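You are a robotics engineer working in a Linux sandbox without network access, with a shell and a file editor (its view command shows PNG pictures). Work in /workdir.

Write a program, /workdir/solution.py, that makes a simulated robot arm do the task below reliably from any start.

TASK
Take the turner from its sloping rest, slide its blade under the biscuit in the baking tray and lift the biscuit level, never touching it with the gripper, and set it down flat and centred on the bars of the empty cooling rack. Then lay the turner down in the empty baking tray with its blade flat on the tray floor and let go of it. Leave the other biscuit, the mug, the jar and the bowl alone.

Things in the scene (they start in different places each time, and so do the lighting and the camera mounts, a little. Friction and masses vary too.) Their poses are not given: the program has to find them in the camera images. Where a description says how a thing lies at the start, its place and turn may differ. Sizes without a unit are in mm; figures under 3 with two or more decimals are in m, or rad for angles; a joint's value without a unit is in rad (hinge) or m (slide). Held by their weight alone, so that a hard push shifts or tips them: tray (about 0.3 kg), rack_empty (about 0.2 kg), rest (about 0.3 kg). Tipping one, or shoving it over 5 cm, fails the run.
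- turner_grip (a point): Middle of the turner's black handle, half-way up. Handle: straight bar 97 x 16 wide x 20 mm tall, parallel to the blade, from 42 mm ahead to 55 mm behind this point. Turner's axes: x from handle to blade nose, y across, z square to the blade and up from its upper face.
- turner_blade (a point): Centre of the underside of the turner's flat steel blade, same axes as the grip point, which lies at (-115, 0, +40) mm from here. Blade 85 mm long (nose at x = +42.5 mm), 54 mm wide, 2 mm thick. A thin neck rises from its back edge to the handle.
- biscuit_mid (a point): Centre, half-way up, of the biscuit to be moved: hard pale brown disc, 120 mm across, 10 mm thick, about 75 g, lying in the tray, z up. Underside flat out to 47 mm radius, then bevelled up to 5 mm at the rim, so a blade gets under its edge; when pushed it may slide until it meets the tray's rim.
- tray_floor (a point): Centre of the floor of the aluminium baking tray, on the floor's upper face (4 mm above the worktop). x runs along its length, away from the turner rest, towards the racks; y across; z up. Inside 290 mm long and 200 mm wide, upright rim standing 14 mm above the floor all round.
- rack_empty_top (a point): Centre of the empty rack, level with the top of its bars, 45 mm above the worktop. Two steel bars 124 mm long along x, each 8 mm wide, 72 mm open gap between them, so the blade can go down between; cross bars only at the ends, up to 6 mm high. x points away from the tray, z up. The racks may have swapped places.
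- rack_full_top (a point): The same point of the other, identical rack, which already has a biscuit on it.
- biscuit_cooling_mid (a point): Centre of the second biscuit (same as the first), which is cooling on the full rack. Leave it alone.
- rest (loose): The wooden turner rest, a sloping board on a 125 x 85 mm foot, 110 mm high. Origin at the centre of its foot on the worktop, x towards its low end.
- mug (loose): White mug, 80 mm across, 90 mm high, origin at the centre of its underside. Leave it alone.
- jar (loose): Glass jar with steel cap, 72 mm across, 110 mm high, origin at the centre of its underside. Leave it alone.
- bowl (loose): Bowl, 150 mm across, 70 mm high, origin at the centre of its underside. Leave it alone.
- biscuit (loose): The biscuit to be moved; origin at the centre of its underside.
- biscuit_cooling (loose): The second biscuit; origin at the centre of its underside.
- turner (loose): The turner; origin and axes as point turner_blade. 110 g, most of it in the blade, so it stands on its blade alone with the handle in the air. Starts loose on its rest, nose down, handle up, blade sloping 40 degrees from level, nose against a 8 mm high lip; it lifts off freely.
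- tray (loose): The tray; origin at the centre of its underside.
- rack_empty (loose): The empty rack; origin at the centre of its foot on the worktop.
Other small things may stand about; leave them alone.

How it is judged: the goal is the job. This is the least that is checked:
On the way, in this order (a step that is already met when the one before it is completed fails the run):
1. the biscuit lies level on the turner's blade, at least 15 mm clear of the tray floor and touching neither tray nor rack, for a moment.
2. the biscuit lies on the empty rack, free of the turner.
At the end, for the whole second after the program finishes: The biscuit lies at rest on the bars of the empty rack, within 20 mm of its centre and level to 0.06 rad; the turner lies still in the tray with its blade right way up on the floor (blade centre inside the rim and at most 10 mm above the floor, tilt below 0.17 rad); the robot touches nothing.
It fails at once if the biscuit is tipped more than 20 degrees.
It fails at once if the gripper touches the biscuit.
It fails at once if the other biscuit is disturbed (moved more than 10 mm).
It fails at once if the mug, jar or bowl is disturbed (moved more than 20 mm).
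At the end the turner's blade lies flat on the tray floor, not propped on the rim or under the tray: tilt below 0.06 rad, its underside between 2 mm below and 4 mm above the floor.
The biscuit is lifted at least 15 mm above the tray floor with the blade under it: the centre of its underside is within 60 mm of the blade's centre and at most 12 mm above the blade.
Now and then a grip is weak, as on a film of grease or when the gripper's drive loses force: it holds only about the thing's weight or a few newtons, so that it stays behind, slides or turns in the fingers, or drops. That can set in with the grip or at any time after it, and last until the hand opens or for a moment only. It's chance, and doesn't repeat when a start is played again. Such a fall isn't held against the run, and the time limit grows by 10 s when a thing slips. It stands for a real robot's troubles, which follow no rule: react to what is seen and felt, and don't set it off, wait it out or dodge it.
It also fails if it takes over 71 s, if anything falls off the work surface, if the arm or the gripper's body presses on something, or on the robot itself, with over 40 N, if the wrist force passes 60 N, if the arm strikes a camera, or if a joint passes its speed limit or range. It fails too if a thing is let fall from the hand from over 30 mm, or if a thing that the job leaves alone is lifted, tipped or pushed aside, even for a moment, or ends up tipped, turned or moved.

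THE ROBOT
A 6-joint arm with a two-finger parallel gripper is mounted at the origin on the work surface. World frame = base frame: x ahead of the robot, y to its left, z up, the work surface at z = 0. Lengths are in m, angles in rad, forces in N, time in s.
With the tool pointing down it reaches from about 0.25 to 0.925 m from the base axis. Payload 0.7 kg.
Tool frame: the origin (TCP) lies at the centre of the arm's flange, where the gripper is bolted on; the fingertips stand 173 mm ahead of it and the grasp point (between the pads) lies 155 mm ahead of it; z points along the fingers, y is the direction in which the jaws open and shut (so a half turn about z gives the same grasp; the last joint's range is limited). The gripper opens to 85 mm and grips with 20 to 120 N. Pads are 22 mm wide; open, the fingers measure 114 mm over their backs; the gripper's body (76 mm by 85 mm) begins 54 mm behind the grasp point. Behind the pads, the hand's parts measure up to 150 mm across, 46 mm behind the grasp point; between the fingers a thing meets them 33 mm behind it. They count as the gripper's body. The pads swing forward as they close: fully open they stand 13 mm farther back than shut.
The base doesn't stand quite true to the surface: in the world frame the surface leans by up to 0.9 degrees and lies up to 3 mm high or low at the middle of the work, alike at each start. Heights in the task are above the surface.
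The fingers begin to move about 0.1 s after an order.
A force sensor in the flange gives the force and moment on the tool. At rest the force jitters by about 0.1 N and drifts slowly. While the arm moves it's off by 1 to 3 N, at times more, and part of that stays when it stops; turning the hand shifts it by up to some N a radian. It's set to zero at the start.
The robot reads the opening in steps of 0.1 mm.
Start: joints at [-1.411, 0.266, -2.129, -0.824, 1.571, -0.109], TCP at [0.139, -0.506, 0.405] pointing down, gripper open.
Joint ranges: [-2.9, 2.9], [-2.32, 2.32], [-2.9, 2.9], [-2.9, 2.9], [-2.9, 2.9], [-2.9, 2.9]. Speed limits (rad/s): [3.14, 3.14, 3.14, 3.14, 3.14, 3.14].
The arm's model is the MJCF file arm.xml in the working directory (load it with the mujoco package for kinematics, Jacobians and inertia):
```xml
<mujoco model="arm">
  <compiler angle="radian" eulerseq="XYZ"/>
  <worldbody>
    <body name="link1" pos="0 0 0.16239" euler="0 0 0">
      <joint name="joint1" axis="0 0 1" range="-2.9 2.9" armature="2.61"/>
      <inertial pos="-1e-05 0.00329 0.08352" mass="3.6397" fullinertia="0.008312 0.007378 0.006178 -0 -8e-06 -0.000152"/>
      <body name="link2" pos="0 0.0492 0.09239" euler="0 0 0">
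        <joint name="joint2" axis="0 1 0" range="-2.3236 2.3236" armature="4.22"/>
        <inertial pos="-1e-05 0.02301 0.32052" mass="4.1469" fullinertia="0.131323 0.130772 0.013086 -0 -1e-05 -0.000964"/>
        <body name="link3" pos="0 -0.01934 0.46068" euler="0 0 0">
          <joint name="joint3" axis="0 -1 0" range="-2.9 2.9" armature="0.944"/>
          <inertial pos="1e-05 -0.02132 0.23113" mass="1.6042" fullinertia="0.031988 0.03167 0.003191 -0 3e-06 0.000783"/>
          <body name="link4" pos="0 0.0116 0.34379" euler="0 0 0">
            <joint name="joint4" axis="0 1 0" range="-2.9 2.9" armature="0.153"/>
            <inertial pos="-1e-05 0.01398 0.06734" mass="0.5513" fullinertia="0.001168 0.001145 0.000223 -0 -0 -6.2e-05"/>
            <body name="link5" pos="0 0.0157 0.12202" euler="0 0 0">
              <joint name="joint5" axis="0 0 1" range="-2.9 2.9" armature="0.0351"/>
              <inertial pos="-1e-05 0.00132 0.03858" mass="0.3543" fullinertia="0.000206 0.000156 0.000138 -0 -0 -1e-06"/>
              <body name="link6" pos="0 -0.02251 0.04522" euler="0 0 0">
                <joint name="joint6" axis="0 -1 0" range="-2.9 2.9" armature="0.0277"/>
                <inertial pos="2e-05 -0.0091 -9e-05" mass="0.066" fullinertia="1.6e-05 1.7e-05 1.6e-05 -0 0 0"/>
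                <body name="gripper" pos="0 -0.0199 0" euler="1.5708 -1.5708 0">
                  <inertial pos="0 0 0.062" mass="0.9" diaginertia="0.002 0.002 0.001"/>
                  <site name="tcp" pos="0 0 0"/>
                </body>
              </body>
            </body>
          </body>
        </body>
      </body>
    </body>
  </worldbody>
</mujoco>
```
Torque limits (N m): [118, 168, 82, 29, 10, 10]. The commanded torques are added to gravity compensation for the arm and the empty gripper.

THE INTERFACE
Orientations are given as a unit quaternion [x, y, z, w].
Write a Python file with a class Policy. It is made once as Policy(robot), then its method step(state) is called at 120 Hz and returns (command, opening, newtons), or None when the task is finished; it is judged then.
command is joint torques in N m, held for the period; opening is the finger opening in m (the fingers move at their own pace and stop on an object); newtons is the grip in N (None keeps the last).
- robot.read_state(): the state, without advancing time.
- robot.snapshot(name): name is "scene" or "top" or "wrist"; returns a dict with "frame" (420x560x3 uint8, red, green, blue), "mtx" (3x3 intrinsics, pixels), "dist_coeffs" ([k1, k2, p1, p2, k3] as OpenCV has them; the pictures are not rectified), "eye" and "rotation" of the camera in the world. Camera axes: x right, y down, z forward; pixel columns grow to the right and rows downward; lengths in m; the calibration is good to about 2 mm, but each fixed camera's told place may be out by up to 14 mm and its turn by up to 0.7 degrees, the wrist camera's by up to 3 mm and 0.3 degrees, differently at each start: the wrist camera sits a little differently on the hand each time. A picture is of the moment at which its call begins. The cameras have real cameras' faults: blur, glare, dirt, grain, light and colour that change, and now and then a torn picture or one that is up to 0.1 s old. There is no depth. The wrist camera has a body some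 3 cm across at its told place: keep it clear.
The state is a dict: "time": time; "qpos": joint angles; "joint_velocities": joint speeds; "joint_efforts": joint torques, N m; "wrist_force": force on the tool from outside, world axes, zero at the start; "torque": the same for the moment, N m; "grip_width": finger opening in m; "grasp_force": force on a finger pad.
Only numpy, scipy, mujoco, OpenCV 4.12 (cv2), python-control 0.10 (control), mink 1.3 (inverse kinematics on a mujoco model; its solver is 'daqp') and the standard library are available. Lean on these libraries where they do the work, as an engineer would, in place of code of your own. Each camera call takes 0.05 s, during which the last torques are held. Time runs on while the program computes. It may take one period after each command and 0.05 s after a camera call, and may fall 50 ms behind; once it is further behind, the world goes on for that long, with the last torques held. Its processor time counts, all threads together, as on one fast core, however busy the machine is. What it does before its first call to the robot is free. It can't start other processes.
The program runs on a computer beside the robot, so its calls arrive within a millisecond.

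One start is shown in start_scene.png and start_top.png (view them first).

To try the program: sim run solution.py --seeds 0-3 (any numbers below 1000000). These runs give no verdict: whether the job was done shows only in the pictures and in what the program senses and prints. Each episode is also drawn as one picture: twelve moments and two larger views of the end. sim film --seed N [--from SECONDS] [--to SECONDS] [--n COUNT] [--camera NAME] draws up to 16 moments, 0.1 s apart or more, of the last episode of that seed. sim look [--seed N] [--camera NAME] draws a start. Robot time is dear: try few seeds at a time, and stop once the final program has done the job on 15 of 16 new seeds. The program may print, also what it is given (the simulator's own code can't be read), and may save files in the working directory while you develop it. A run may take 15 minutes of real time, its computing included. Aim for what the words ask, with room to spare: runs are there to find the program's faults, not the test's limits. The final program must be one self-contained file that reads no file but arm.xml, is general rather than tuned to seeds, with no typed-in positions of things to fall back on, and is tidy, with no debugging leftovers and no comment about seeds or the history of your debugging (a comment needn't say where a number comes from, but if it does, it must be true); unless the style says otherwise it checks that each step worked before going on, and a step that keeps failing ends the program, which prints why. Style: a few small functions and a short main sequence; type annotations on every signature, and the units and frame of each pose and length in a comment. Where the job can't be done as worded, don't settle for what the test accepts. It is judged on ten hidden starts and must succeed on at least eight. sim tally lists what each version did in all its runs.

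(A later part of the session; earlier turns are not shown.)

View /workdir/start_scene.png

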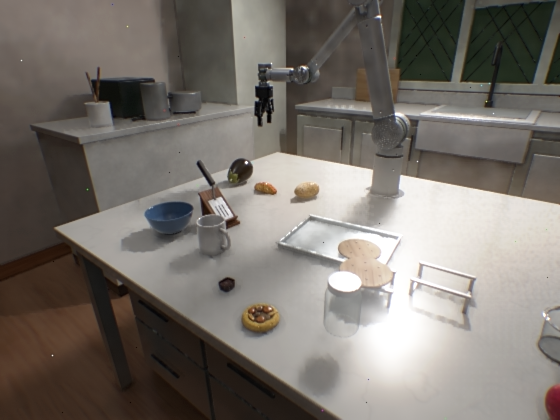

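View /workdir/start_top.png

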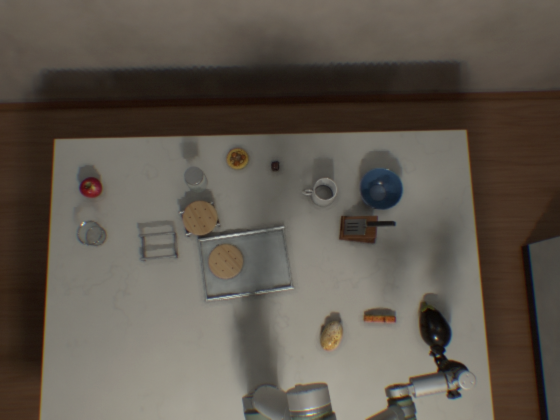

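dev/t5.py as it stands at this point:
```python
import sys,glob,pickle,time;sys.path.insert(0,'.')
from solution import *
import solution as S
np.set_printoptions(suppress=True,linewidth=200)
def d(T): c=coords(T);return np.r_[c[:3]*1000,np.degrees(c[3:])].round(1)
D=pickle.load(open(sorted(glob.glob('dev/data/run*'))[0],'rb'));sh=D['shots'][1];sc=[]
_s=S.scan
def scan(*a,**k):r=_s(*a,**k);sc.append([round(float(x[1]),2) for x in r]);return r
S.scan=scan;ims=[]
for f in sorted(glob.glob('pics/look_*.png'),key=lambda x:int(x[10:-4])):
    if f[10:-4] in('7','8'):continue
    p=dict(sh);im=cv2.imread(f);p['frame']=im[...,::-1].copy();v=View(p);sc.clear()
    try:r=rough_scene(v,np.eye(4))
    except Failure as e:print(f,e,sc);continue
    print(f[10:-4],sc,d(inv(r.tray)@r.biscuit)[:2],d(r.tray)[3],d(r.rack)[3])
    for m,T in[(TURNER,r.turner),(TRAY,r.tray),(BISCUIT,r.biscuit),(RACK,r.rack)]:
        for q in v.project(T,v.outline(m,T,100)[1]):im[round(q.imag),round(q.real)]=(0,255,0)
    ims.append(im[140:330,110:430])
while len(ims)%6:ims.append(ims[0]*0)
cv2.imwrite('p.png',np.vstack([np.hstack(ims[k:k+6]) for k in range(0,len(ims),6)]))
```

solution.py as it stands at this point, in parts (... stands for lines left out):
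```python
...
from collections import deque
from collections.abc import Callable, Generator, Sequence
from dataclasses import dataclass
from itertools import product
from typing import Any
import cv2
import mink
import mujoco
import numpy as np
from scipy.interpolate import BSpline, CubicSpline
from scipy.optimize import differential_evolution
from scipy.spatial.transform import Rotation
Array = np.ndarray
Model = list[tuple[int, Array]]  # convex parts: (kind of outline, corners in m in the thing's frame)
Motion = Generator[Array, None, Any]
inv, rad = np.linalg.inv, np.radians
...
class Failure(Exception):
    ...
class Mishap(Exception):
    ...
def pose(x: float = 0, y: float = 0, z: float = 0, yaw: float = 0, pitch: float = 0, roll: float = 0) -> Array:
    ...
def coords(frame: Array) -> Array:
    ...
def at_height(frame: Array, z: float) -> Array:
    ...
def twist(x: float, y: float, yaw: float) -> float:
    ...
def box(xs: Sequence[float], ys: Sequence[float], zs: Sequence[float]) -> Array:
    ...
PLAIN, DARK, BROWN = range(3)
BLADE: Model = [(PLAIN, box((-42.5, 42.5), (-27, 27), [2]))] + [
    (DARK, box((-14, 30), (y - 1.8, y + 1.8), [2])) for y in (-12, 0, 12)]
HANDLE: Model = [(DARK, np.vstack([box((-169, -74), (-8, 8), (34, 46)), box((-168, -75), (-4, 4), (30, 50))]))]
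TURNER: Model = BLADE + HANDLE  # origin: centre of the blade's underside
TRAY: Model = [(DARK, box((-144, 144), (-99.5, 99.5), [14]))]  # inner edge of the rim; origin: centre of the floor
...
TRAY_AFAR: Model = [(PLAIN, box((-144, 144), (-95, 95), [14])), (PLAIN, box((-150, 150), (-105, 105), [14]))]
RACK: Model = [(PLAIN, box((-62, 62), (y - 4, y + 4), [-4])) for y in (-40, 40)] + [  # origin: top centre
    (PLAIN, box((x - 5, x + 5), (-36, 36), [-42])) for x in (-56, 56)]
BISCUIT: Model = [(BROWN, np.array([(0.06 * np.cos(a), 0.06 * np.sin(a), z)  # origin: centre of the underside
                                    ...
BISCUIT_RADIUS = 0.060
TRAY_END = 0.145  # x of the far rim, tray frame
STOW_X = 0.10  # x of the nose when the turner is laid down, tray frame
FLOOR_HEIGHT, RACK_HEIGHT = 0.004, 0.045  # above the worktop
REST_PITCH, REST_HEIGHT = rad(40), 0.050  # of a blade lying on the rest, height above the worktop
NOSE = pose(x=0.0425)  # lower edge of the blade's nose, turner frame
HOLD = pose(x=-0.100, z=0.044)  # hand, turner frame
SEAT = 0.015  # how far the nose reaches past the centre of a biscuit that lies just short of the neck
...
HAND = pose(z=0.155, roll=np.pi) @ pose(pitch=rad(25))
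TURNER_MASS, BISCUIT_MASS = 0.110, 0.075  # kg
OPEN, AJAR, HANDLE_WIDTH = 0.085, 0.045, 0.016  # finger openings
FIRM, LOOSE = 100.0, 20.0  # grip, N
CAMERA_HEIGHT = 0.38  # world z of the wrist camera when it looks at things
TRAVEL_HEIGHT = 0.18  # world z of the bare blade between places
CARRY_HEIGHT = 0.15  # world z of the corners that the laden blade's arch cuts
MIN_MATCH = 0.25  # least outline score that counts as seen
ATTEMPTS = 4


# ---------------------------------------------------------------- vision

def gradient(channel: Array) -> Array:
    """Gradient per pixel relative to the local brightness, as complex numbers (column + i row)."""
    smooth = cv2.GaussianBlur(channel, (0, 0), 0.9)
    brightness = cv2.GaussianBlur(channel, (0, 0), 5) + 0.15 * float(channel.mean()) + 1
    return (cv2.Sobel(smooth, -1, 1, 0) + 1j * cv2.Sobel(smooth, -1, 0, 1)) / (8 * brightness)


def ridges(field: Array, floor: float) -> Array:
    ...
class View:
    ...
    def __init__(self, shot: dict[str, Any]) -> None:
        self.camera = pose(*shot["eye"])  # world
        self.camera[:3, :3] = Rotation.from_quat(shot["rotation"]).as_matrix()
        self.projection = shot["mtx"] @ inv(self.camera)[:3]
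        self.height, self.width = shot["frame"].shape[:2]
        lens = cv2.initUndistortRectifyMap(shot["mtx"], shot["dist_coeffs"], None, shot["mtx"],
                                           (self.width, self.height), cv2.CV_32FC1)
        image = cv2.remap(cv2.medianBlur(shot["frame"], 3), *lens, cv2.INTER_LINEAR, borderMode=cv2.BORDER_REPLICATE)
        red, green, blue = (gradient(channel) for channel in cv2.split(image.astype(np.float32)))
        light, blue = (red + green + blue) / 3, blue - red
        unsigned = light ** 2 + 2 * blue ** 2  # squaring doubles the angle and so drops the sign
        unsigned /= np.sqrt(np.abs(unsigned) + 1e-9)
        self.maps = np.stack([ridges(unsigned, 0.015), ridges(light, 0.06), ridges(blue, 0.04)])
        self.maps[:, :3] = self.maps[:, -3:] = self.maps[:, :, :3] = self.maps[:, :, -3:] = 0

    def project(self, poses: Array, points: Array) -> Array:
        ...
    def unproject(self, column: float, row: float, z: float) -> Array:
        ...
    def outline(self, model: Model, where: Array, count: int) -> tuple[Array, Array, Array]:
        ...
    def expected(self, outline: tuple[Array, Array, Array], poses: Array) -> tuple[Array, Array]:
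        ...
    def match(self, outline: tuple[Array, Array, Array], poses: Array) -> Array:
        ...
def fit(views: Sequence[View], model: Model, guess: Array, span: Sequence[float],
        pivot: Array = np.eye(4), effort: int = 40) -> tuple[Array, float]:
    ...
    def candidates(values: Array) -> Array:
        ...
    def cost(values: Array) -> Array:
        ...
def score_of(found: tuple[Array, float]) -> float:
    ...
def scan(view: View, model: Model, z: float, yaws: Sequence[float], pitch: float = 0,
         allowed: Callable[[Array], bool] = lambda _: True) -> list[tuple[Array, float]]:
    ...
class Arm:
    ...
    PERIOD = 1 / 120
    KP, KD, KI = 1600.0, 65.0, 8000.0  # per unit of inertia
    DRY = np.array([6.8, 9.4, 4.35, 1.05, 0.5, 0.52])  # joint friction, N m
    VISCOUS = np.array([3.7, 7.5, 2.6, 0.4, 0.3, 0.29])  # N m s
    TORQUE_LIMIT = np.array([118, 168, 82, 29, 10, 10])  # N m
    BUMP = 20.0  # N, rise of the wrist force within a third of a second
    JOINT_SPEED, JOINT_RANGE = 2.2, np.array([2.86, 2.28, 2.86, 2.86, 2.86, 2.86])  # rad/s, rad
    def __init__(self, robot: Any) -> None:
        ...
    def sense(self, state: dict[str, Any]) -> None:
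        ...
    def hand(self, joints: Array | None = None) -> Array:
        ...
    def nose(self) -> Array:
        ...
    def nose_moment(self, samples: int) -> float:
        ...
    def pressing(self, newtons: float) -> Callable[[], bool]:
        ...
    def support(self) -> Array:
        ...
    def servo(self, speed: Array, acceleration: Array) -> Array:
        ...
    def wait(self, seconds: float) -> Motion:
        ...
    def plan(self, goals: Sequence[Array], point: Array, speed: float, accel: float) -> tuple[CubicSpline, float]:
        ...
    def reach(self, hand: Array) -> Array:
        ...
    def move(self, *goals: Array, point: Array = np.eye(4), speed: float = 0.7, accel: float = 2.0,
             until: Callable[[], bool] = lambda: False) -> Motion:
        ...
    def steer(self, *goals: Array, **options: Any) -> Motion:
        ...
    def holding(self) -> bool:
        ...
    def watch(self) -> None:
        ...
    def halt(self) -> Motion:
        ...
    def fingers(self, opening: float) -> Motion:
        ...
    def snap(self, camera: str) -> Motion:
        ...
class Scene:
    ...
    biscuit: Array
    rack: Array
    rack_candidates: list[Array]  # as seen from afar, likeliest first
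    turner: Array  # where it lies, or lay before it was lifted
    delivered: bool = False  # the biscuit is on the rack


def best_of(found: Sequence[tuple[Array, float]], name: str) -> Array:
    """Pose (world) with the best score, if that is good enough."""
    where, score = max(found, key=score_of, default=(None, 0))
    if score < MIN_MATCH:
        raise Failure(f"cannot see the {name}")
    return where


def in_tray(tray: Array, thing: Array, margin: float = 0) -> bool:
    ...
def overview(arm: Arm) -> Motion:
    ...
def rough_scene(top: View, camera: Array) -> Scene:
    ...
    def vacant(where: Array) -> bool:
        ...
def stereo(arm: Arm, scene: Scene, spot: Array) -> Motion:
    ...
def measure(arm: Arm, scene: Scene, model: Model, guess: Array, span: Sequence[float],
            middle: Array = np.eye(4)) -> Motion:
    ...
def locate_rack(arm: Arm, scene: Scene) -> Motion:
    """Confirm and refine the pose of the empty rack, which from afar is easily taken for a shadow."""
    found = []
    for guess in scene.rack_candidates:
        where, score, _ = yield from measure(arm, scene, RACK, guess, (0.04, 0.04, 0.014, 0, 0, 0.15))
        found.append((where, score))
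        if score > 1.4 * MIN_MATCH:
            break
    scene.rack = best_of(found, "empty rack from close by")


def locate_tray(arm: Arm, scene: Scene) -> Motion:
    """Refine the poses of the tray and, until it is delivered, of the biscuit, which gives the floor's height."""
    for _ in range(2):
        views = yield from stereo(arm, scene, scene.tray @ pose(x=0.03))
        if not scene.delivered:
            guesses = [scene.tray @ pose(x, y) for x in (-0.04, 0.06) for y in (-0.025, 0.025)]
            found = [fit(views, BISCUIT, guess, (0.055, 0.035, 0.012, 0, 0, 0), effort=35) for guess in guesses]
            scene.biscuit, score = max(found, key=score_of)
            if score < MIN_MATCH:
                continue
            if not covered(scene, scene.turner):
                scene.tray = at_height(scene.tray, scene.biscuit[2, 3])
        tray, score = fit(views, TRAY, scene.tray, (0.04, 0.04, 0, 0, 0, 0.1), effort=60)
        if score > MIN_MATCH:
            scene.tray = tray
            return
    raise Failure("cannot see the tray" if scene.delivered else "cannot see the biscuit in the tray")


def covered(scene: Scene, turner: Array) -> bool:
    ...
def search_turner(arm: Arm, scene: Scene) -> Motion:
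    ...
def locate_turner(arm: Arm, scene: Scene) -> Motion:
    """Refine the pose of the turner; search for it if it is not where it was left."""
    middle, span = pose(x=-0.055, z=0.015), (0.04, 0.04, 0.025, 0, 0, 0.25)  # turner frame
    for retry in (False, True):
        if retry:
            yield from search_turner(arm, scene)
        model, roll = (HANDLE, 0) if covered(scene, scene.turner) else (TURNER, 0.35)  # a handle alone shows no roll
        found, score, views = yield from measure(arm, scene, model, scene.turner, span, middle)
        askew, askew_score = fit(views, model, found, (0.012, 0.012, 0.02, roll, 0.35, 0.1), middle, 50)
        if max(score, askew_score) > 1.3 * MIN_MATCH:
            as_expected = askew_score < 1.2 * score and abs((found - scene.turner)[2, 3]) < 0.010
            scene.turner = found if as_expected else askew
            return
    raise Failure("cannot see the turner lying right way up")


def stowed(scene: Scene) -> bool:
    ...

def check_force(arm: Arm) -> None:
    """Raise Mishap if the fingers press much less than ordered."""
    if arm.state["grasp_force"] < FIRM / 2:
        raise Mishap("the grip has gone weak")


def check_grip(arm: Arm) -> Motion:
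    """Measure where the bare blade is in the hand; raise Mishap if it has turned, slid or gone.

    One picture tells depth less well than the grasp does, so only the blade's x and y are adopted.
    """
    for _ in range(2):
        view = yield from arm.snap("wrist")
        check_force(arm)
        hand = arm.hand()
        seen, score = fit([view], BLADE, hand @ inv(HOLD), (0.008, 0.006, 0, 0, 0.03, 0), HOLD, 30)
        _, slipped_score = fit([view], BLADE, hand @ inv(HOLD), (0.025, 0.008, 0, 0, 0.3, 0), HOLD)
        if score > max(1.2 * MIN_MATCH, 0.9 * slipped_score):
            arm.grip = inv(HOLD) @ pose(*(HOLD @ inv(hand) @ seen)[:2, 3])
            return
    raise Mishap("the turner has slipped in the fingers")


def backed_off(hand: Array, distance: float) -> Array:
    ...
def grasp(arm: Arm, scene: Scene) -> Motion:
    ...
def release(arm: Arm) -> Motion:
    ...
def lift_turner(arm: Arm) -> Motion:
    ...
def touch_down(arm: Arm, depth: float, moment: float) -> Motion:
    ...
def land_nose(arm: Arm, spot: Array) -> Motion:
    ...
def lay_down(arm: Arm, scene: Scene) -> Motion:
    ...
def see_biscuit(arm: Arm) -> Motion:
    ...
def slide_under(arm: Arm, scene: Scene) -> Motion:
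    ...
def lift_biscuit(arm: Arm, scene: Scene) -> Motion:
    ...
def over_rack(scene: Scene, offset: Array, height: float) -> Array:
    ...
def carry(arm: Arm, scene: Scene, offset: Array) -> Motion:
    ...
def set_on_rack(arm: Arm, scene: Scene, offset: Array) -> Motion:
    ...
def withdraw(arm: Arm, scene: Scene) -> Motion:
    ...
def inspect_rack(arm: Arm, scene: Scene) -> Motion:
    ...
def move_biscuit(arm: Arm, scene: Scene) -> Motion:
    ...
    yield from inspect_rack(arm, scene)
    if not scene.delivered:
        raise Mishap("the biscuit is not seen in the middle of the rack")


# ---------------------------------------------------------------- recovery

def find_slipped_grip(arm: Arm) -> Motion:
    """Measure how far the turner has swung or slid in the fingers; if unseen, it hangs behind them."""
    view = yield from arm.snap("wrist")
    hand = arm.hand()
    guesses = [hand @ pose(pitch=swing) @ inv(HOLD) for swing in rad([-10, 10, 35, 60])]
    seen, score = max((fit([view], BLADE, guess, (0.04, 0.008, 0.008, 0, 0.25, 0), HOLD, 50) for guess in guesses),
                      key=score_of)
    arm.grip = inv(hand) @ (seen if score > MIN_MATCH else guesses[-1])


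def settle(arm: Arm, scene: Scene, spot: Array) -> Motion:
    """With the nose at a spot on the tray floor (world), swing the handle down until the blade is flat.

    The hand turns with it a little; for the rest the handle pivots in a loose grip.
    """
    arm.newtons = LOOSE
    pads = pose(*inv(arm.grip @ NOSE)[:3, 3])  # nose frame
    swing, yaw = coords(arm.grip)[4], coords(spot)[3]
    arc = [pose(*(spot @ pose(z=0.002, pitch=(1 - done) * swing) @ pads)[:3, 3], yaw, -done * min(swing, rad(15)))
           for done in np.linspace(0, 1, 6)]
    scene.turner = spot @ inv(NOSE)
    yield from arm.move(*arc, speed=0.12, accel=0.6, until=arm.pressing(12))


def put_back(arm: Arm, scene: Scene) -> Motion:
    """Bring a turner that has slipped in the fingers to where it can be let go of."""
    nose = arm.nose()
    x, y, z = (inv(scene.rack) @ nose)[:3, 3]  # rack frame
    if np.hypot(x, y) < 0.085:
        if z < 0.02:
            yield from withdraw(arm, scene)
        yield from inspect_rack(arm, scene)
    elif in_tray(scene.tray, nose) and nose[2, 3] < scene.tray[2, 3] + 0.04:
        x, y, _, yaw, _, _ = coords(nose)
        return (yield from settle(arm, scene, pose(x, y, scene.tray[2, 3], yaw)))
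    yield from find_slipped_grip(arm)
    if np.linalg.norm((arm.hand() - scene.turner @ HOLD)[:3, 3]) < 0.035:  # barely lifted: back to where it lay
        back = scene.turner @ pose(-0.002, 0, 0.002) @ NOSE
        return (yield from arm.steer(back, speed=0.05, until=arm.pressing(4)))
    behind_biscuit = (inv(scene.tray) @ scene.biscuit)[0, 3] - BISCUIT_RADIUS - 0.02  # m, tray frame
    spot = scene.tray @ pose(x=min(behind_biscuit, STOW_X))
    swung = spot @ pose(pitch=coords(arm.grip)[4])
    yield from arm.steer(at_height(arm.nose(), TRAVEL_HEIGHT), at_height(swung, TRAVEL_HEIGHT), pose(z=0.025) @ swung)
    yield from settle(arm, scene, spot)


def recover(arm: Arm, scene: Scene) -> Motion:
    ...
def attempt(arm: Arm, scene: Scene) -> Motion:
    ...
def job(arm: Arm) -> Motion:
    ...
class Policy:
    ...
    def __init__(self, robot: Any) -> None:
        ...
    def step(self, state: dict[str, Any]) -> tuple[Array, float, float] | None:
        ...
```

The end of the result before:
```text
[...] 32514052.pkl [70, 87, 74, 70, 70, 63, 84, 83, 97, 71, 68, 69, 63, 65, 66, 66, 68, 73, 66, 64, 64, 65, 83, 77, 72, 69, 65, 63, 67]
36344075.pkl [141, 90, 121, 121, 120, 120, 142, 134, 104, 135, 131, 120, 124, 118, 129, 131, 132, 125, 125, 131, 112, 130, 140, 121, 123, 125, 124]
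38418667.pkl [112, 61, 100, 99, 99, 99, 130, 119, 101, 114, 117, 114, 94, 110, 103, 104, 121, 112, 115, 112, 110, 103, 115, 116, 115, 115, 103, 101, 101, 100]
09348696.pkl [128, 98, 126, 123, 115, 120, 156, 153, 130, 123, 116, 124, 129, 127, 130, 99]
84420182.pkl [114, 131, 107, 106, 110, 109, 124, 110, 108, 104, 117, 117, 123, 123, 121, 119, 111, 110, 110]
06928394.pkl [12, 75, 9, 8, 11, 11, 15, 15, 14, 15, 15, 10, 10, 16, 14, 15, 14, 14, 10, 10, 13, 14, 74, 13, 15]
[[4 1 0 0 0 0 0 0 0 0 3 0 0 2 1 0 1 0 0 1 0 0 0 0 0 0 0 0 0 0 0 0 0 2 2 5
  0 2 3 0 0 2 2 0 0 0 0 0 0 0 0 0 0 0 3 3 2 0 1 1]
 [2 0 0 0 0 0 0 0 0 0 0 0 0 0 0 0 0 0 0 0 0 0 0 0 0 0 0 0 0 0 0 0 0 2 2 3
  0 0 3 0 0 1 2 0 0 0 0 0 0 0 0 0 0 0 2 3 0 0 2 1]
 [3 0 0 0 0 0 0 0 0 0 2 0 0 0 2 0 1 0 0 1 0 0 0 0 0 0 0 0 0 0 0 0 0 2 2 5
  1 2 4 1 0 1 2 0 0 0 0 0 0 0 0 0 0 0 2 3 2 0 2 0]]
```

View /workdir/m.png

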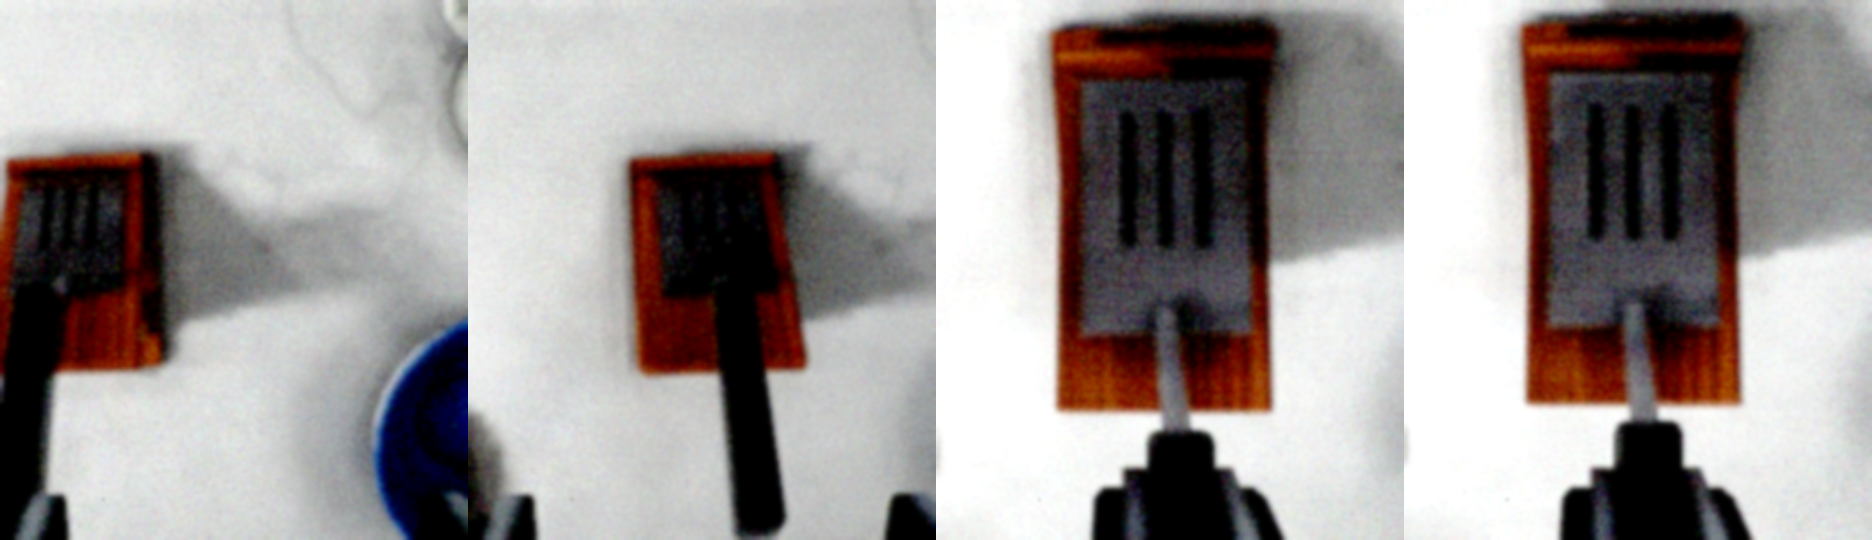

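```bash
cd /workdir; cat > dev/t8.py <<'E'
import sys,glob,pickle,time,types
import numpy as np
np.set_printoptions(suppress=True,linewidth=200)
src=open('solution.py').read()
v=sys.argv[1]
if v!='0':src=src.replace('cv2.medianBlur(shot["frame"], 3)','shot["frame"].astype(np.float32)')
if v in'23':src=src.replace('0.15 * float(channel.mean()) + 1','0.08 * float(channel.mean()) + 0.3')
if v=='3':src=src.replace('(0, 0), 0.9)','(0, 0), 1.15)')
S=types.ModuleType('S');sys.modules['S']=S;exec(src,S.__dict__);globals().update({k:x for k,x in S.__dict__.items() if k[0]!='_'})
def d(T): c=coords(T);return np.r_[c[:3]*1000,np.degrees(c[3:])].round(1)
for k in('06928394','76703456','71305696','46473809','85012643','17059331'):
  D=pickle.load(open(glob.glob(f'dev/data/*{k}*')[0],'rb'));V={};out={};seen=set()
  for n,idx,g,T,sc,m in D['fits']:
    if (n,idx[0]) in seen:continue
    seen.add((n,idx[0]));vs=[V.setdefault(i,View(D['shots'][i])) for i in idx]
    if n=='BLADE':
        h=D['shots'][idx[0]]['hand'];a,sa=fit(vs,BLADE,h@inv(HOLD),(.008,.006,0,0,.03,0),HOLD,30);b,sb=fit(vs,BLADE,h@inv(HOLD),(.025,.008,0,0,.3,0),HOLD);r=f'{sa:.2f}/{sb:.2f}({d(HOLD@inv(h)@b)[4]:.0f})'
    else:
        T=max([x for x in D['fits'] if x[0]==n and x[1]==idx],key=lambda x:x[4])[3]
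        a,sa=fit(vs,globals()[n],T,(.015,.015,.008*(n!='TRAY'),0,0,.05),effort=30);r=f'{sa:.2f}'+(f'[{d(inv(T)@a)[:3]}]' if np.abs(d(inv(T)@a)[:3]).max()>2.5 else '')
    out.setdefault(n,[]).append(r)
  print(k)
  for n,r in out.items():print('   ',n,*r)
E
for v in 0 1 2 3; do python dev/t8.py $v > dev/o$v.txt 2>&1 & done; wait; for v in 0 1 2 3; do echo == $v; cat dev/o$v.txt; done
```

```text
== 0
06928394
    RACK 0.44
    BISCUIT 0.79 0.79 0.79
    TRAY 0.59 0.65 0.64
    TURNER 0.33 0.33 0.31 0.32
    BLADE 0.25/0.25(-7) 0.27/0.27(1) 0.24/0.26(9) 0.30/0.30(1) 0.26/0.27(8) 0.27/0.27(2)
76703456
    RACK 0.54
    TRAY 0.67[[-0.   5.1  0. ]] 0.46[[8.8 5.1 0. ]]
    BISCUIT 0.78 0.48 0.49 0.35
    TURNER 0.65 0.48 0.49
    BLADE 0.73/0.73(-1) 0.66/0.66(-1) 0.57/0.57(0)
71305696
    RACK 0.49
    BISCUIT 0.76 0.50 0.50 0.50 0.51
    TRAY 0.73 0.72 0.73
    TURNER 0.42 0.60
    BLADE 0.58/0.58(-1) 0.59/0.59(0) 0.20/0.53(-12) 0.20/0.51(-12) 0.22/0.56(-12)
    HANDLE 0.43
46473809
    RACK 0.41
    BISCUIT 0.65 0.41 0.42 0.42 0.41 0.46
    TRAY 0.53 0.54
    TURNER 0.57 0.47
    BLADE 0.67/0.67(-2) 0.48/0.49(-2) 0.45/0.45(-2) 0.45/0.45(4)
85012643
    RACK 0.45
    TRAY 0.43[[5.8 5.3 0. ]] 0.31[[6. 5. 0.]]
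    BISCUIT 0.64 0.40 0.38 0.41
    TURNER 0.57 0.48
    BLADE 0.67/0.67(-2) 0.52/0.52(-2) 0.42/0.42(-0)
17059331
    RACK 0.42
    BISCUIT 0.64 0.64 0.41 0.43 0.43 0.44 0.47
    TRAY 0.48 0.47 0.46
    TURNER 0.59 0.57 0.46
    BLADE 0.46/0.69(7) 0.47/0.69(7) 0.67/0.67(-1) 0.66/0.66(-0) 0.54/0.54(-0)
== 1
06928394
    RACK 0.44
    BISCUIT 0.79 0.79 0.79
    TRAY 0.59 0.65 0.65
    TURNER 0.36 0.35[[ 0.7  2.9 -0.5]] 0.33 0.35
    BLADE 0.31/0.31(1) 0.33/0.33(1) 0.29/0.30(8) 0.34/0.34(1) 0.29/0.30(4) 0.33/0.33(2)
76703456
    RACK 0.54
    TRAY 0.67[[-0.   5.1  0. ]] 0.46[[9.1 5.1 0. ]]
    BISCUIT 0.78 0.48 0.50 0.35
    TURNER 0.65 0.50 0.50
    BLADE 0.73/0.73(-1) 0.66/0.66(-1) 0.59/0.59(0)
71305696
    RACK 0.49
    BISCUIT 0.77 0.50 0.50 0.51 0.51
    TRAY 0.73 0.73 0.73
    TURNER 0.43 0.60
    BLADE 0.58/0.58(-1) 0.59/0.59(0) 0.19/0.53(-12) 0.21/0.52(-12) 0.22/0.56(-12)
    HANDLE 0.44[[ 5.6  0.5 -1.1]]
46473809
    RACK 0.42
    BISCUIT 0.65 0.41 0.42 0.43 0.41 0.46
    TRAY 0.54 0.55
    TURNER 0.58 0.49
    BLADE 0.67/0.67(-2) 0.49/0.50(-2) 0.45/0.46(-2) 0.46/0.45(-2)
85012643
    RACK 0.46
    TRAY 0.44[[5.9 5.2 0. ]] 0.32[[6. 5. 0.]]
    BISCUIT 0.63 0.40 0.37 0.42
    TURNER 0.57 0.49
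    BLADE 0.66/0.66(-2) 0.52/0.52(-2) 0.41/0.41(-1)
17059331
    RACK 0.44
    BISCUIT 0.65 0.65 0.41 0.43 0.44 0.44 0.48
    TRAY 0.49 0.47 0.46
    TURNER 0.60 0.58 0.47
    BLADE 0.47/0.69(6) 0.47/0.69(7) 0.68/0.68(-1) 0.66/0.66(-0) 0.54/0.54(-0)
== 2
06928394
    RACK 0.44
    BISCUIT 0.80 0.79 0.80
    TRAY 0.61 0.67 0.67
    TURNER 0.39 0.37 0.35 0.37
    BLADE 0.34/0.34(1) 0.35/0.35(1) 0.32/0.32(8) 0.37/0.37(1) 0.32/0.33(4) 0.36/0.36(2)
76703456
    RACK 0.55
    TRAY 0.70[[-0.1  5.1  0. ]] 0.48[[9.  5.1 0. ]]
    BISCUIT 0.78 0.48 0.50 0.36
    TURNER 0.67 0.52 0.51
    BLADE 0.73/0.73(-1) 0.67/0.67(-1) 0.60/0.60(0)
71305696
    RACK 0.50
    BISCUIT 0.76 0.50 0.50 0.51 0.52
    TRAY 0.75 0.75 0.75
    TURNER 0.45 0.62
    BLADE 0.60/0.60(-1) 0.61/0.61(0) 0.21/0.56(-12) 0.22/0.54(-12) 0.23/0.58(-12)
    HANDLE 0.45[[ 6.   0.3 -0.1]]
46473809
    RACK 0.43
    BISCUIT 0.66 0.41 0.43 0.43 0.42 0.47
    TRAY 0.55 0.56
    TURNER 0.59 0.50
    BLADE 0.68/0.68(-2) 0.50/0.51(-2) 0.47/0.47(-2) 0.47/0.47(1)
85012643
    RACK 0.47
    TRAY 0.46[[5.8 5.3 0. ]] 0.33[[6.1 5.  0. ]]
    BISCUIT 0.64 0.41 0.38 0.43
    TURNER 0.58 0.50
    BLADE 0.67/0.67(-2) 0.53/0.53(-2) 0.42/0.42(-0)
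17059331
    RACK 0.44
    BISCUIT 0.66 0.66 0.42 0.44 0.45 0.45 0.49
    TRAY 0.50 0.48 0.47
    TURNER 0.62 0.59 0.48
    BLADE 0.48/0.70(7) 0.48/0.70(6) 0.69/0.69(-1) 0.67/0.67(0) 0.55/0.55(-0)
== 3
06928394
    RACK 0.46
    BISCUIT 0.81 0.81 0.81
    TRAY 0.61 0.68 0.68
    TURNER 0.41 0.40 0.37 0.39
    BLADE 0.38/0.38(1) 0.40/0.40(2) 0.36/0.36(0) 0.42/0.42(2) 0.35/0.38(4) 0.39/0.39(1)
76703456
    RACK 0.57
    TRAY 0.70[[-0.1  5.2  0. ]] 0.48[[8.8 5.1 0. ]]
    BISCUIT 0.79[[-0.2  0.   2.6]] 0.49 0.50 0.35
    TURNER 0.68 0.53 0.53
    BLADE 0.74/0.74(-1) 0.67/0.67(-2) 0.60/0.60(0)
71305696
    RACK 0.51
    BISCUIT 0.77 0.51 0.51 0.52 0.52
    TRAY 0.76 0.75 0.75
    TURNER 0.47 0.64
    BLADE 0.63/0.63(-1) 0.62/0.62(0) 0.23/0.57(-12) 0.24/0.56(-12) 0.25/0.59(-11)
    HANDLE 0.46[[ 5.4  0.3 -0.3]]
46473809
    RACK 0.42
    BISCUIT 0.66 0.41 0.43 0.43 0.42 0.47
    TRAY 0.55 0.55
    TURNER 0.59 0.49
    BLADE 0.69/0.69(-2) 0.50/0.50(-2) 0.46/0.46(5) 0.46/0.47(1)
85012643
    RACK 0.47
    TRAY 0.45[[5.8 5.3 0. ]] 0.32[[5.9 5.  0. ]]
    BISCUIT 0.64 0.40 0.38 0.42
    TURNER 0.58 0.49
    BLADE 0.68/0.68(-2) 0.53/0.53(-2) 0.42/0.42(-0)
17059331
    RACK 0.42
    BISCUIT 0.65 0.65 0.42 0.43 0.44 0.45 0.48
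    TRAY 0.49 0.48 0.47
    TURNER 0.61 0.58 0.47
    BLADE 0.48/0.71(7) 0.48/0.71(7) 0.69/0.69(-1) 0.67/0.67(0) 0.55/0.55(-0)
```

```bash
cd /workdir; python - <<'E'
exec(open('dev/ed.py').read())
rep('cv2.remap(cv2.medianBlur(shot["frame"], 3), *lens, cv2.INTER_LINEAR, borderMode=cv2.BORDER_REPLICATE)','cv2.remap(shot["frame"].astype(np.float32), *lens, cv2.INTER_LINEAR, borderMode=cv2.BORDER_REPLICATE)')
rep("cv2.split(image.astype(np.float32))","cv2.split(image)")
rep('0.15 * float(channel.mean()) + 1','0.08 * float(channel.mean()) + 0.3')
rep('(0, 0), 0.9)','(0, 0), 1.1)')
rep("if max(score, askew_score) > 1.3 * MIN_MATCH:","if max(score, askew_score) > (1 if retry else 1.25) * MIN_MATCH:")
rep("MIN_MATCH = 0.25 ","SWINGS = rad([-10, 10, 35, 60])  # nose-down turns in the fingers near which a slipped blade is sought\nMIN_MATCH = 0.25 ")
rep("def check_grip(",'''def swung_blade(view: View, hand: Array, swings: Sequence[float]) -> tuple[Array, float]:
    """Best pose (world) and score of a blade that has slid and turned by about one of the swings in a hand (world)."""
    return max((fit([view], BLADE, hand @ pose(pitch=swing) @ inv(HOLD), (0.04, 0.008, 0.006, 0, 0.25, 0), HOLD)
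                for swing in swings), key=score_of)


def check_grip(''')
between("        _, slipped_score = fit(","            arm.grip = inv(HOLD) @ pose(*(HOLD",'''        if score > 0.87 * max(MIN_MATCH, score_of(swung_blade(view, hand, SWINGS))):
''')
between("def find_slipped_grip","def settle",'''def find_slipped_grip(arm: Arm, swings: Sequence[float]) -> Motion:
    """Measure how the turner has moved in the fingers; if the blade is hidden, assume the last of the swings."""
    view = yield from arm.snap("wrist")
    seen, score = swung_blade(view, arm.hand(), swings)
    arm.grip = inv(arm.hand()) @ seen if score > 1.2 * MIN_MATCH else pose(pitch=swings[-1]) @ inv(HOLD)


''')
rep('''    yield from find_slipped_grip(arm)
    if np.linalg.norm((arm.hand() - scene.turner @ HOLD)[:3, 3]) < 0.035:  # barely lifted: back to where it lay
''','''    elif np.linalg.norm((arm.hand() - scene.turner @ HOLD)[:3, 3]) < 0.035:  # barely lifted: back to where it lay
        yield from find_slipped_grip(arm, [rad(4)])
''')
rep('''    behind_biscuit = (''','''    yield from find_slipped_grip(arm, SWINGS)
    behind_biscuit = (''')
save()
E
awk 'length>120{print FNR": "length}' solution.py
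cat > dev/t9.py <<'E'
import sys,glob,pickle,time;sys.path.insert(0,'.')
from solution import *
np.set_printoptions(suppress=True)
def d(T): c=coords(T);return np.r_[c[:3]*1000,np.degrees(c[3:])].round(1)
for f in sorted(glob.glob('dev/data/run*'))[int(sys.argv[1])::3]:
  D=pickle.load(open(f,'rb'));o=[]
  for i in sorted({x[1][0] for x in D['fits'] if x[0]=='BLADE'}):
        s=D['shots'][i];v=View(s);h=s['hand']
        a,sa=fit([v],BLADE,h@inv(HOLD),(.008,.006,0,0,.03,0),HOLD,30);b,sb=swung_blade(v,h,SWINGS)
        o.append(f"{sa:.2f}/{sb:.2f}({d(HOLD@inv(h)@b)[4]:.0f}){'' if sa>.87*max(.25,sb) else '!'}")
  print(f[-12:],*o)
E
for i in 0 1 2; do python dev/t9.py $i > dev/o$i.txt & done; python dev/t5.py > dev/o3.txt; wait; cat dev/o[0-3].txt
```

```text
00622997.pkl 0.68/0.70(0) 0.66/0.67(1) 0.61/0.62(-0)
80932754.pkl 0.71/0.72(1) 0.58/0.58(-0) 0.52/0.52(1)
42434170.pkl 0.67/0.69(0) 0.55/0.57(1) 0.47/0.50(2)
71262996.pkl 0.70/0.70(0) 0.61/0.60(-1) 0.55/0.55(-2)
32514052.pkl 0.72/0.73(0) 0.07/0.24(27)! 0.57/0.57(1) 0.69/0.68(2) 0.64/0.63(1)
09348696.pkl 0.71/0.70(1)
58571440.pkl 0.72/0.71(-0) 0.67/0.66(-0) 0.57/0.57(-1) 0.56/0.55(-1) 0.53/0.53(-2) 0.56/0.55(-1) 0.58/0.57(-2)
85012643.pkl 0.68/0.70(0) 0.53/0.56(1) 0.42/0.44(0)
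46473809.pkl 0.69/0.70(1) 0.50/0.52(1) 0.46/0.47(1) 0.46/0.48(-1)
71305696.pkl 0.62/0.64(-2) 0.62/0.64(-2) 0.22/0.56(-11)! 0.23/0.55(-8)! 0.25/0.58(-11)!
36344075.pkl 0.69/0.69(1) 0.61/0.63(2) 0.53/0.55(-1) 0.62/0.62(1) 0.53/0.54(0)
84420182.pkl 0.69/0.70(1) 0.61/0.60(0) 0.52/0.52(-2)
76703456.pkl 0.74/0.76(1) 0.67/0.68(-2) 0.60/0.61(-2)
17059331.pkl 0.48/0.70(8)! 0.48/0.70(8)! 0.69/0.69(-1) 0.67/0.67(0) 0.55/0.55(-2)
84479941.pkl 0.70/0.70(1) 0.70/0.69(0) 0.65/0.65(-0)
87396420.pkl 0.76/0.76(-0) 0.71/0.70(-0) 0.61/0.61(-1)
38418667.pkl 0.72/0.72(1) 0.52/0.69(4)! 0.52/0.69(4)! 0.52/0.69(4)! 0.59/0.59(1) 0.67/0.67(-0) 0.06/0.65(33)! 0.06/0.65(33)! 0.06/0.65(34)!
06928394.pkl 0.38/0.38(-1) 0.39/0.41(-0) 0.35/0.37(-1) 0.41/0.41(-1) 0.35/0.37(-0) 0.39/0.40(-0)
1 [[0.68, 0.61, 0.25], [0.53, 0.27, 0.27], [0.4, 0.27, 0.22], [0.44, 0.19, 0.16]] [68.9 30.5] 81.4 99.8
2 [[0.73, 0.6, 0.27], [0.51, 0.51, 0.23], [0.44, 0.25, 0.25], [0.49, 0.22, 0.21]] [ 77.1 -17.9] 98.5 97.7
3 [[0.74, 0.63, 0.24], [0.63, 0.32, 0.32], [0.43, 0.26, 0.25], [0.44, 0.24, 0.15]] [64.8 17.5] 81.7 95.9
4 [[0.71, 0.66, 0.25], [0.59, 0.38, 0.2], [0.53, 0.34, 0.25], [0.46, 0.22, 0.13]] [46.8  1.1] 89.3 97.1
5 [[0.69, 0.58, 0.33], [0.54, 0.31, 0.29], [0.33, 0.29, 0.25], [0.46, 0.23, 0.14]] [65.3 -2.6] 81.1 101.7
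6 [[0.72, 0.65, 0.27], [0.59, 0.3, 0.26], [0.41, 0.26, 0.25], [0.49, 0.13, 0.13]] [60.2 -0.3] 86.3 97.0
9 [[0.7, 0.69, 0.29], [0.52, 0.26, 0.25], [0.46, 0.24, 0.22], [0.34, 0.17, 0.12]] [81.4  4.6] 86.5 98.9
10 [[0.73, 0.64, 0.25], [0.59, 0.28, 0.27], [0.42, 0.3, 0.23], [0.43, 0.2, 0.16]] [51.3 26.4] 83.2 107.1
11 [[0.73, 0.68, 0.25], [0.58, 0.37, 0.28], [0.4, 0.24, 0.22], [0.49, 0.22, 0.16]] [71.5 -1. ] 92.5 104.3
12 [[0.66, 0.62, 0.25], [0.47, 0.26, 0.25], [0.31, 0.25, 0.23], [0.46, 0.22, 0.1]] [69.5 29. ] 96.3 105.4
13 [[0.72, 0.67, 0.26], [0.56, 0.3, 0.24], [0.45, 0.28, 0.24], [0.48, 0.16, 0.13]] [ 58.7 -15.7] 81.7 107.0
14 [[0.67, 0.59, 0.27], [0.59, 0.32, 0.3], [0.36, 0.3, 0.22], [0.33, 0.17, 0.13]] [49.4 30.4] 81.9 103.8
15 [[0.68, 0.6, 0.26], [0.61, 0.31, 0.29], [0.45, 0.27, 0.19], [0.49, 0.15, 0.14]] [ 54.8 -10.5] 83.6 95.2
16 [[0.71, 0.64, 0.26], [0.58, 0.38, 0.33], [0.34, 0.26, 0.22], [0.48, 0.13, 0.11]] [44.5 32.9] 86.3 103.2
17 [[0.72, 0.65, 0.27], [0.54, 0.31, 0.3], [0.33, 0.28, 0.25], [0.49, 0.22, 0.2]] [64.7  9.7] 94.4 95.0
18 [[0.65, 0.65, 0.26], [0.55, 0.28, 0.18], [0.44, 0.25, 0.24], [0.51, 0.21, 0.15]] [ 62.6 -18.1] 81.5 110.7
19 [[0.65, 0.59, 0.26], [0.56, 0.39, 0.35], [0.4, 0.24, 0.21], [0.33, 0.19, 0.16]] [ 77.7 -23.6] 89.1 97.9
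20 [[0.72, 0.68, 0.25], [0.56, 0.3, 0.23], [0.56, 0.32, 0.25], [0.43, 0.2, 0.16]] [47.5 -1.2] 86.2 94.7
21 [[0.69, 0.64, 0.26], [0.54, 0.33, 0.26], [0.47, 0.22, 0.22], [0.4, 0.2, 0.11]] [76.9  7.8] 81.5 102.6
22 [[0.71, 0.63, 0.3], [0.57, 0.3, 0.3], [0.48, 0.29, 0.24], [0.4, 0.16, 0.13]] [51.7 16.5] 82.0 108.4
23 [[0.7, 0.65, 0.26], [0.59, 0.36, 0.29], [0.39, 0.3, 0.23], [0.49, 0.22, 0.15]] [ 59.2 -18.7] 89.6 93.5
24 [[0.7, 0.61, 0.29], [0.59, 0.33, 0.31], [0.42, 0.34], [0.48, 0.17, 0.11]] [63.9 35.5] 83.6 100.1
25 [[0.68, 0.56, 0.31], [0.51, 0.39, 0.28], [0.35, 0.29, 0.27], [0.34, 0.17, 0.07]] [47.1 46.7] 92.5 102.4
26 [[0.7, 0.69, 0.32], [0.5, 0.38, 0.37], [0.42, 0.34, 0.21], [0.42, 0.16, 0.13]] [62.7 25.4] 82.2 104.5
27 [[0.72, 0.64, 0.26], [0.62, 0.36, 0.3], [0.4, 0.36, 0.23], [0.5, 0.22, 0.2]] [61.3  8.4] 88.4 95.4
28 [[0.71, 0.64, 0.25], [0.61, 0.29, 0.28], [0.4, 0.29, 0.25], [0.37, 0.2, 0.16]] [59.3 -4.2] 89.1 99.2
29 [[0.72, 0.69, 0.24], [0.61, 0.32, 0.28], [0.46, 0.31, 0.24], [0.5, 0.22, 0.12]] [72.9  7.9] 92.1 107.1
30 [[0.73, 0.68, 0.26], [0.52, 0.37, 0.19], [0.36, 0.24, 0.2], [0.48, 0.22, 0.16]] [76.1 24.8] 84.8 99.5
31 [[0.7, 0.66, 0.26], [0.49, 0.31, 0.27], [0.39, 0.29, 0.26], [0.46, 0.2, 0.14]] [36.4 -1.2] 81.0 92.6
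32 [[0.7, 0.66, 0.27], [0.59, 0.4, 0.36], [0.37, 0.27, 0.25], [0.45, 0.23, 0.12]] [ 45.5 -22.1] 86.7 108.4
33 [[0.71, 0.65, 0.28], [0.58, 0.37, 0.22], [0.37, 0.27, 0.24], [0.4, 0.14, 0.1]] [70.7 28.6] 92.3 106.6
34 [[0.7, 0.65, 0.25], [0.59, 0.35, 0.29], [0.4, 0.27, 0.25], [0.44, 0.21, 0.17]] [ 65.1 -23.1] 87.8 106.8
35 [[0.68, 0.66, 0.26], [0.54, 0.28, 0.26], [0.49, 0.38, 0.2], [0.44, 0.14, 0.1]] [66.1 35.9] 87.8 99.1
36 [[0.74, 0.67, 0.28], [0.54, 0.27, 0.26], [0.43, 0.33, 0.26], [0.49, 0.16, 0.12]] [56.4 -1.4] 83.9 97.5
37 [[0.72, 0.7, 0.26], [0.5, 0.46, 0.27], [0.41, 0.22, 0.18], [0.43, 0.14, 0.12]] [46.5 21.9] 90.6 106.3
38 [[0.72, 0.61, 0.26], [0.61, 0.28, 0.26], [0.51, 0.37, 0.24], [0.51, 0.22, 0.22]] [ 43.5 -24.1] 97.8 96.6
```

```bash
cd /workdir; python - <<'E'
exec(open('dev/ed.py').read())
rep("name: str) -> Array:","name: str, least: float = ROUGH_MATCH) -> Array:")
rep("    if score < MIN_MATCH:\n        raise Failure(f\"cannot see the {name}\")","    if score < least:\n        raise Failure(f\"cannot see the {name}\")")
rep('"empty rack from close by")','"empty rack from close by", MIN_MATCH)')
rep("ATTEMPTS = 4","ROUGH_MATCH = 0.18  # the same for a guess from the top camera, which the wrist camera has yet to confirm\nATTEMPTS = 4")
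save()
E
grep -n "best_of" solution.py; sim run solution.py --seeds 1000,2000-2006
```

```text
418:def best_of(found: Sequence[tuple[Array, float]], name: str, least: float = ROUGH_MATCH) -> Array:
447:    tray = best_of(scan(top, TRAY_AFAR, FLOOR_HEIGHT, rad(np.arange(0, 180, 4))), "tray")
461:    turner = best_of(scan(top, TURNER, REST_HEIGHT, heading + rad(np.arange(-55, 56, 5)), REST_PITCH), "turner")
462:    return Scene(camera, tray, inside[0], best_of(racks, "empty rack"), [where for where, _ in racks], turner)
498:    scene.rack = best_of(found, "empty rack from close by", MIN_MATCH)
532:    scene.turner = best_of(found, "turner after its fall")
seed 1000: ran (36.84 s, 2.02 s of it while the program computed)
  peaks (forces smoothed over 0.04 s; joint_speed as a share of its limit): {'wrist_N': 9.09, 'joint_speed': 0.49}
  printed:
    Done: the biscuit lies 3 mm from the rack's centre, the turner flat in the tray.
seed 2000: ran (37.88 s, 1.91 s of it while the program computed)
  peaks (forces smoothed over 0.04 s; joint_speed as a share of its limit): {'wrist_N': 6.17, 'joint_speed': 0.7}
  printed:
    Done: the biscuit lies 1 mm from the rack's centre, the turner flat in the tray.
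seed 2001: ran (37.85 s, 2.0 s of it while the program computed)
  peaks (forces smoothed over 0.04 s; joint_speed as a share of its limit): {'wrist_N': 6.75, 'joint_speed': 0.7}
  printed:
    Done: the biscuit lies 3 mm from the rack's centre, the turner flat in the tray.
seed 2002: ran (36.13 s, 1.88 s of it while the program computed)
  peaks (forces smoothed over 0.04 s; joint_speed as a share of its limit): {'wrist_N': 5.15, 'joint_speed': 0.47}
  printed:
    Done: the biscuit lies 1 mm from the rack's centre, the turner flat in the tray.
seed 2003: ran (51.65 s, 3.17 s of it while the program computed)
  peaks (forces smoothed over 0.04 s; joint_speed as a share of its limit): {'wrist_N': 6.27, 'joint_speed': 0.71}
  printed:
    Starting again: the turner has slipped in the fingers
    Done: the biscuit lies 0 mm from the rack's centre, the turner flat in the tray.
seed 2004: ran (50.84 s, 3.18 s of it while the program computed)
  peaks (forces smoothed over 0.04 s; joint_speed as a share of its limit): {'wrist_N': 8.46, 'joint_speed': 0.62}
  printed:
    Starting again: the turner has slipped in the fingers
    Done: the biscuit lies 2 mm from the rack's centre, the turner flat in the tray.
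seed 2005: ran (38.73 s, 1.98 s of it while the program computed)
  peaks (forces smoothed over 0.04 s; joint_speed as a share of its limit): {'wrist_N': 4.98, 'joint_speed': 0.6}
  printed:
    Done: the biscuit lies 1 mm from the rack's centre, the turner flat in the tray.
seed 2006: ran (37.75 s, 2.12 s of it while the program computed)
  peaks (forces smoothed over 0.04 s; joint_speed as a share of its limit): {'wrist_N': 4.04, 'joint_speed': 0.61}
  printed:
    Done: the biscuit lies 0 mm from the rack's centre, the turner flat in the tray.
seed 1000 drawn, picture: /workdir/pics/film_33_1000.png
seed 2000 drawn, picture: /workdir/pics/film_33_2000.png
seed 2001 drawn, picture: /workdir/pics/film_33_2001.png
seed 2002 drawn, picture: /workdir/pics/film_33_2002.png
seed 2003 drawn, picture: /workdir/pics/film_33_2003.png
seed 2004 drawn, picture: /workdir/pics/film_33_2004.png
seed 2005 drawn, picture: /workdir/pics/film_33_2005.png
seed 2006 drawn, picture: /workdir/pics/film_33_2006.png
8 run
```

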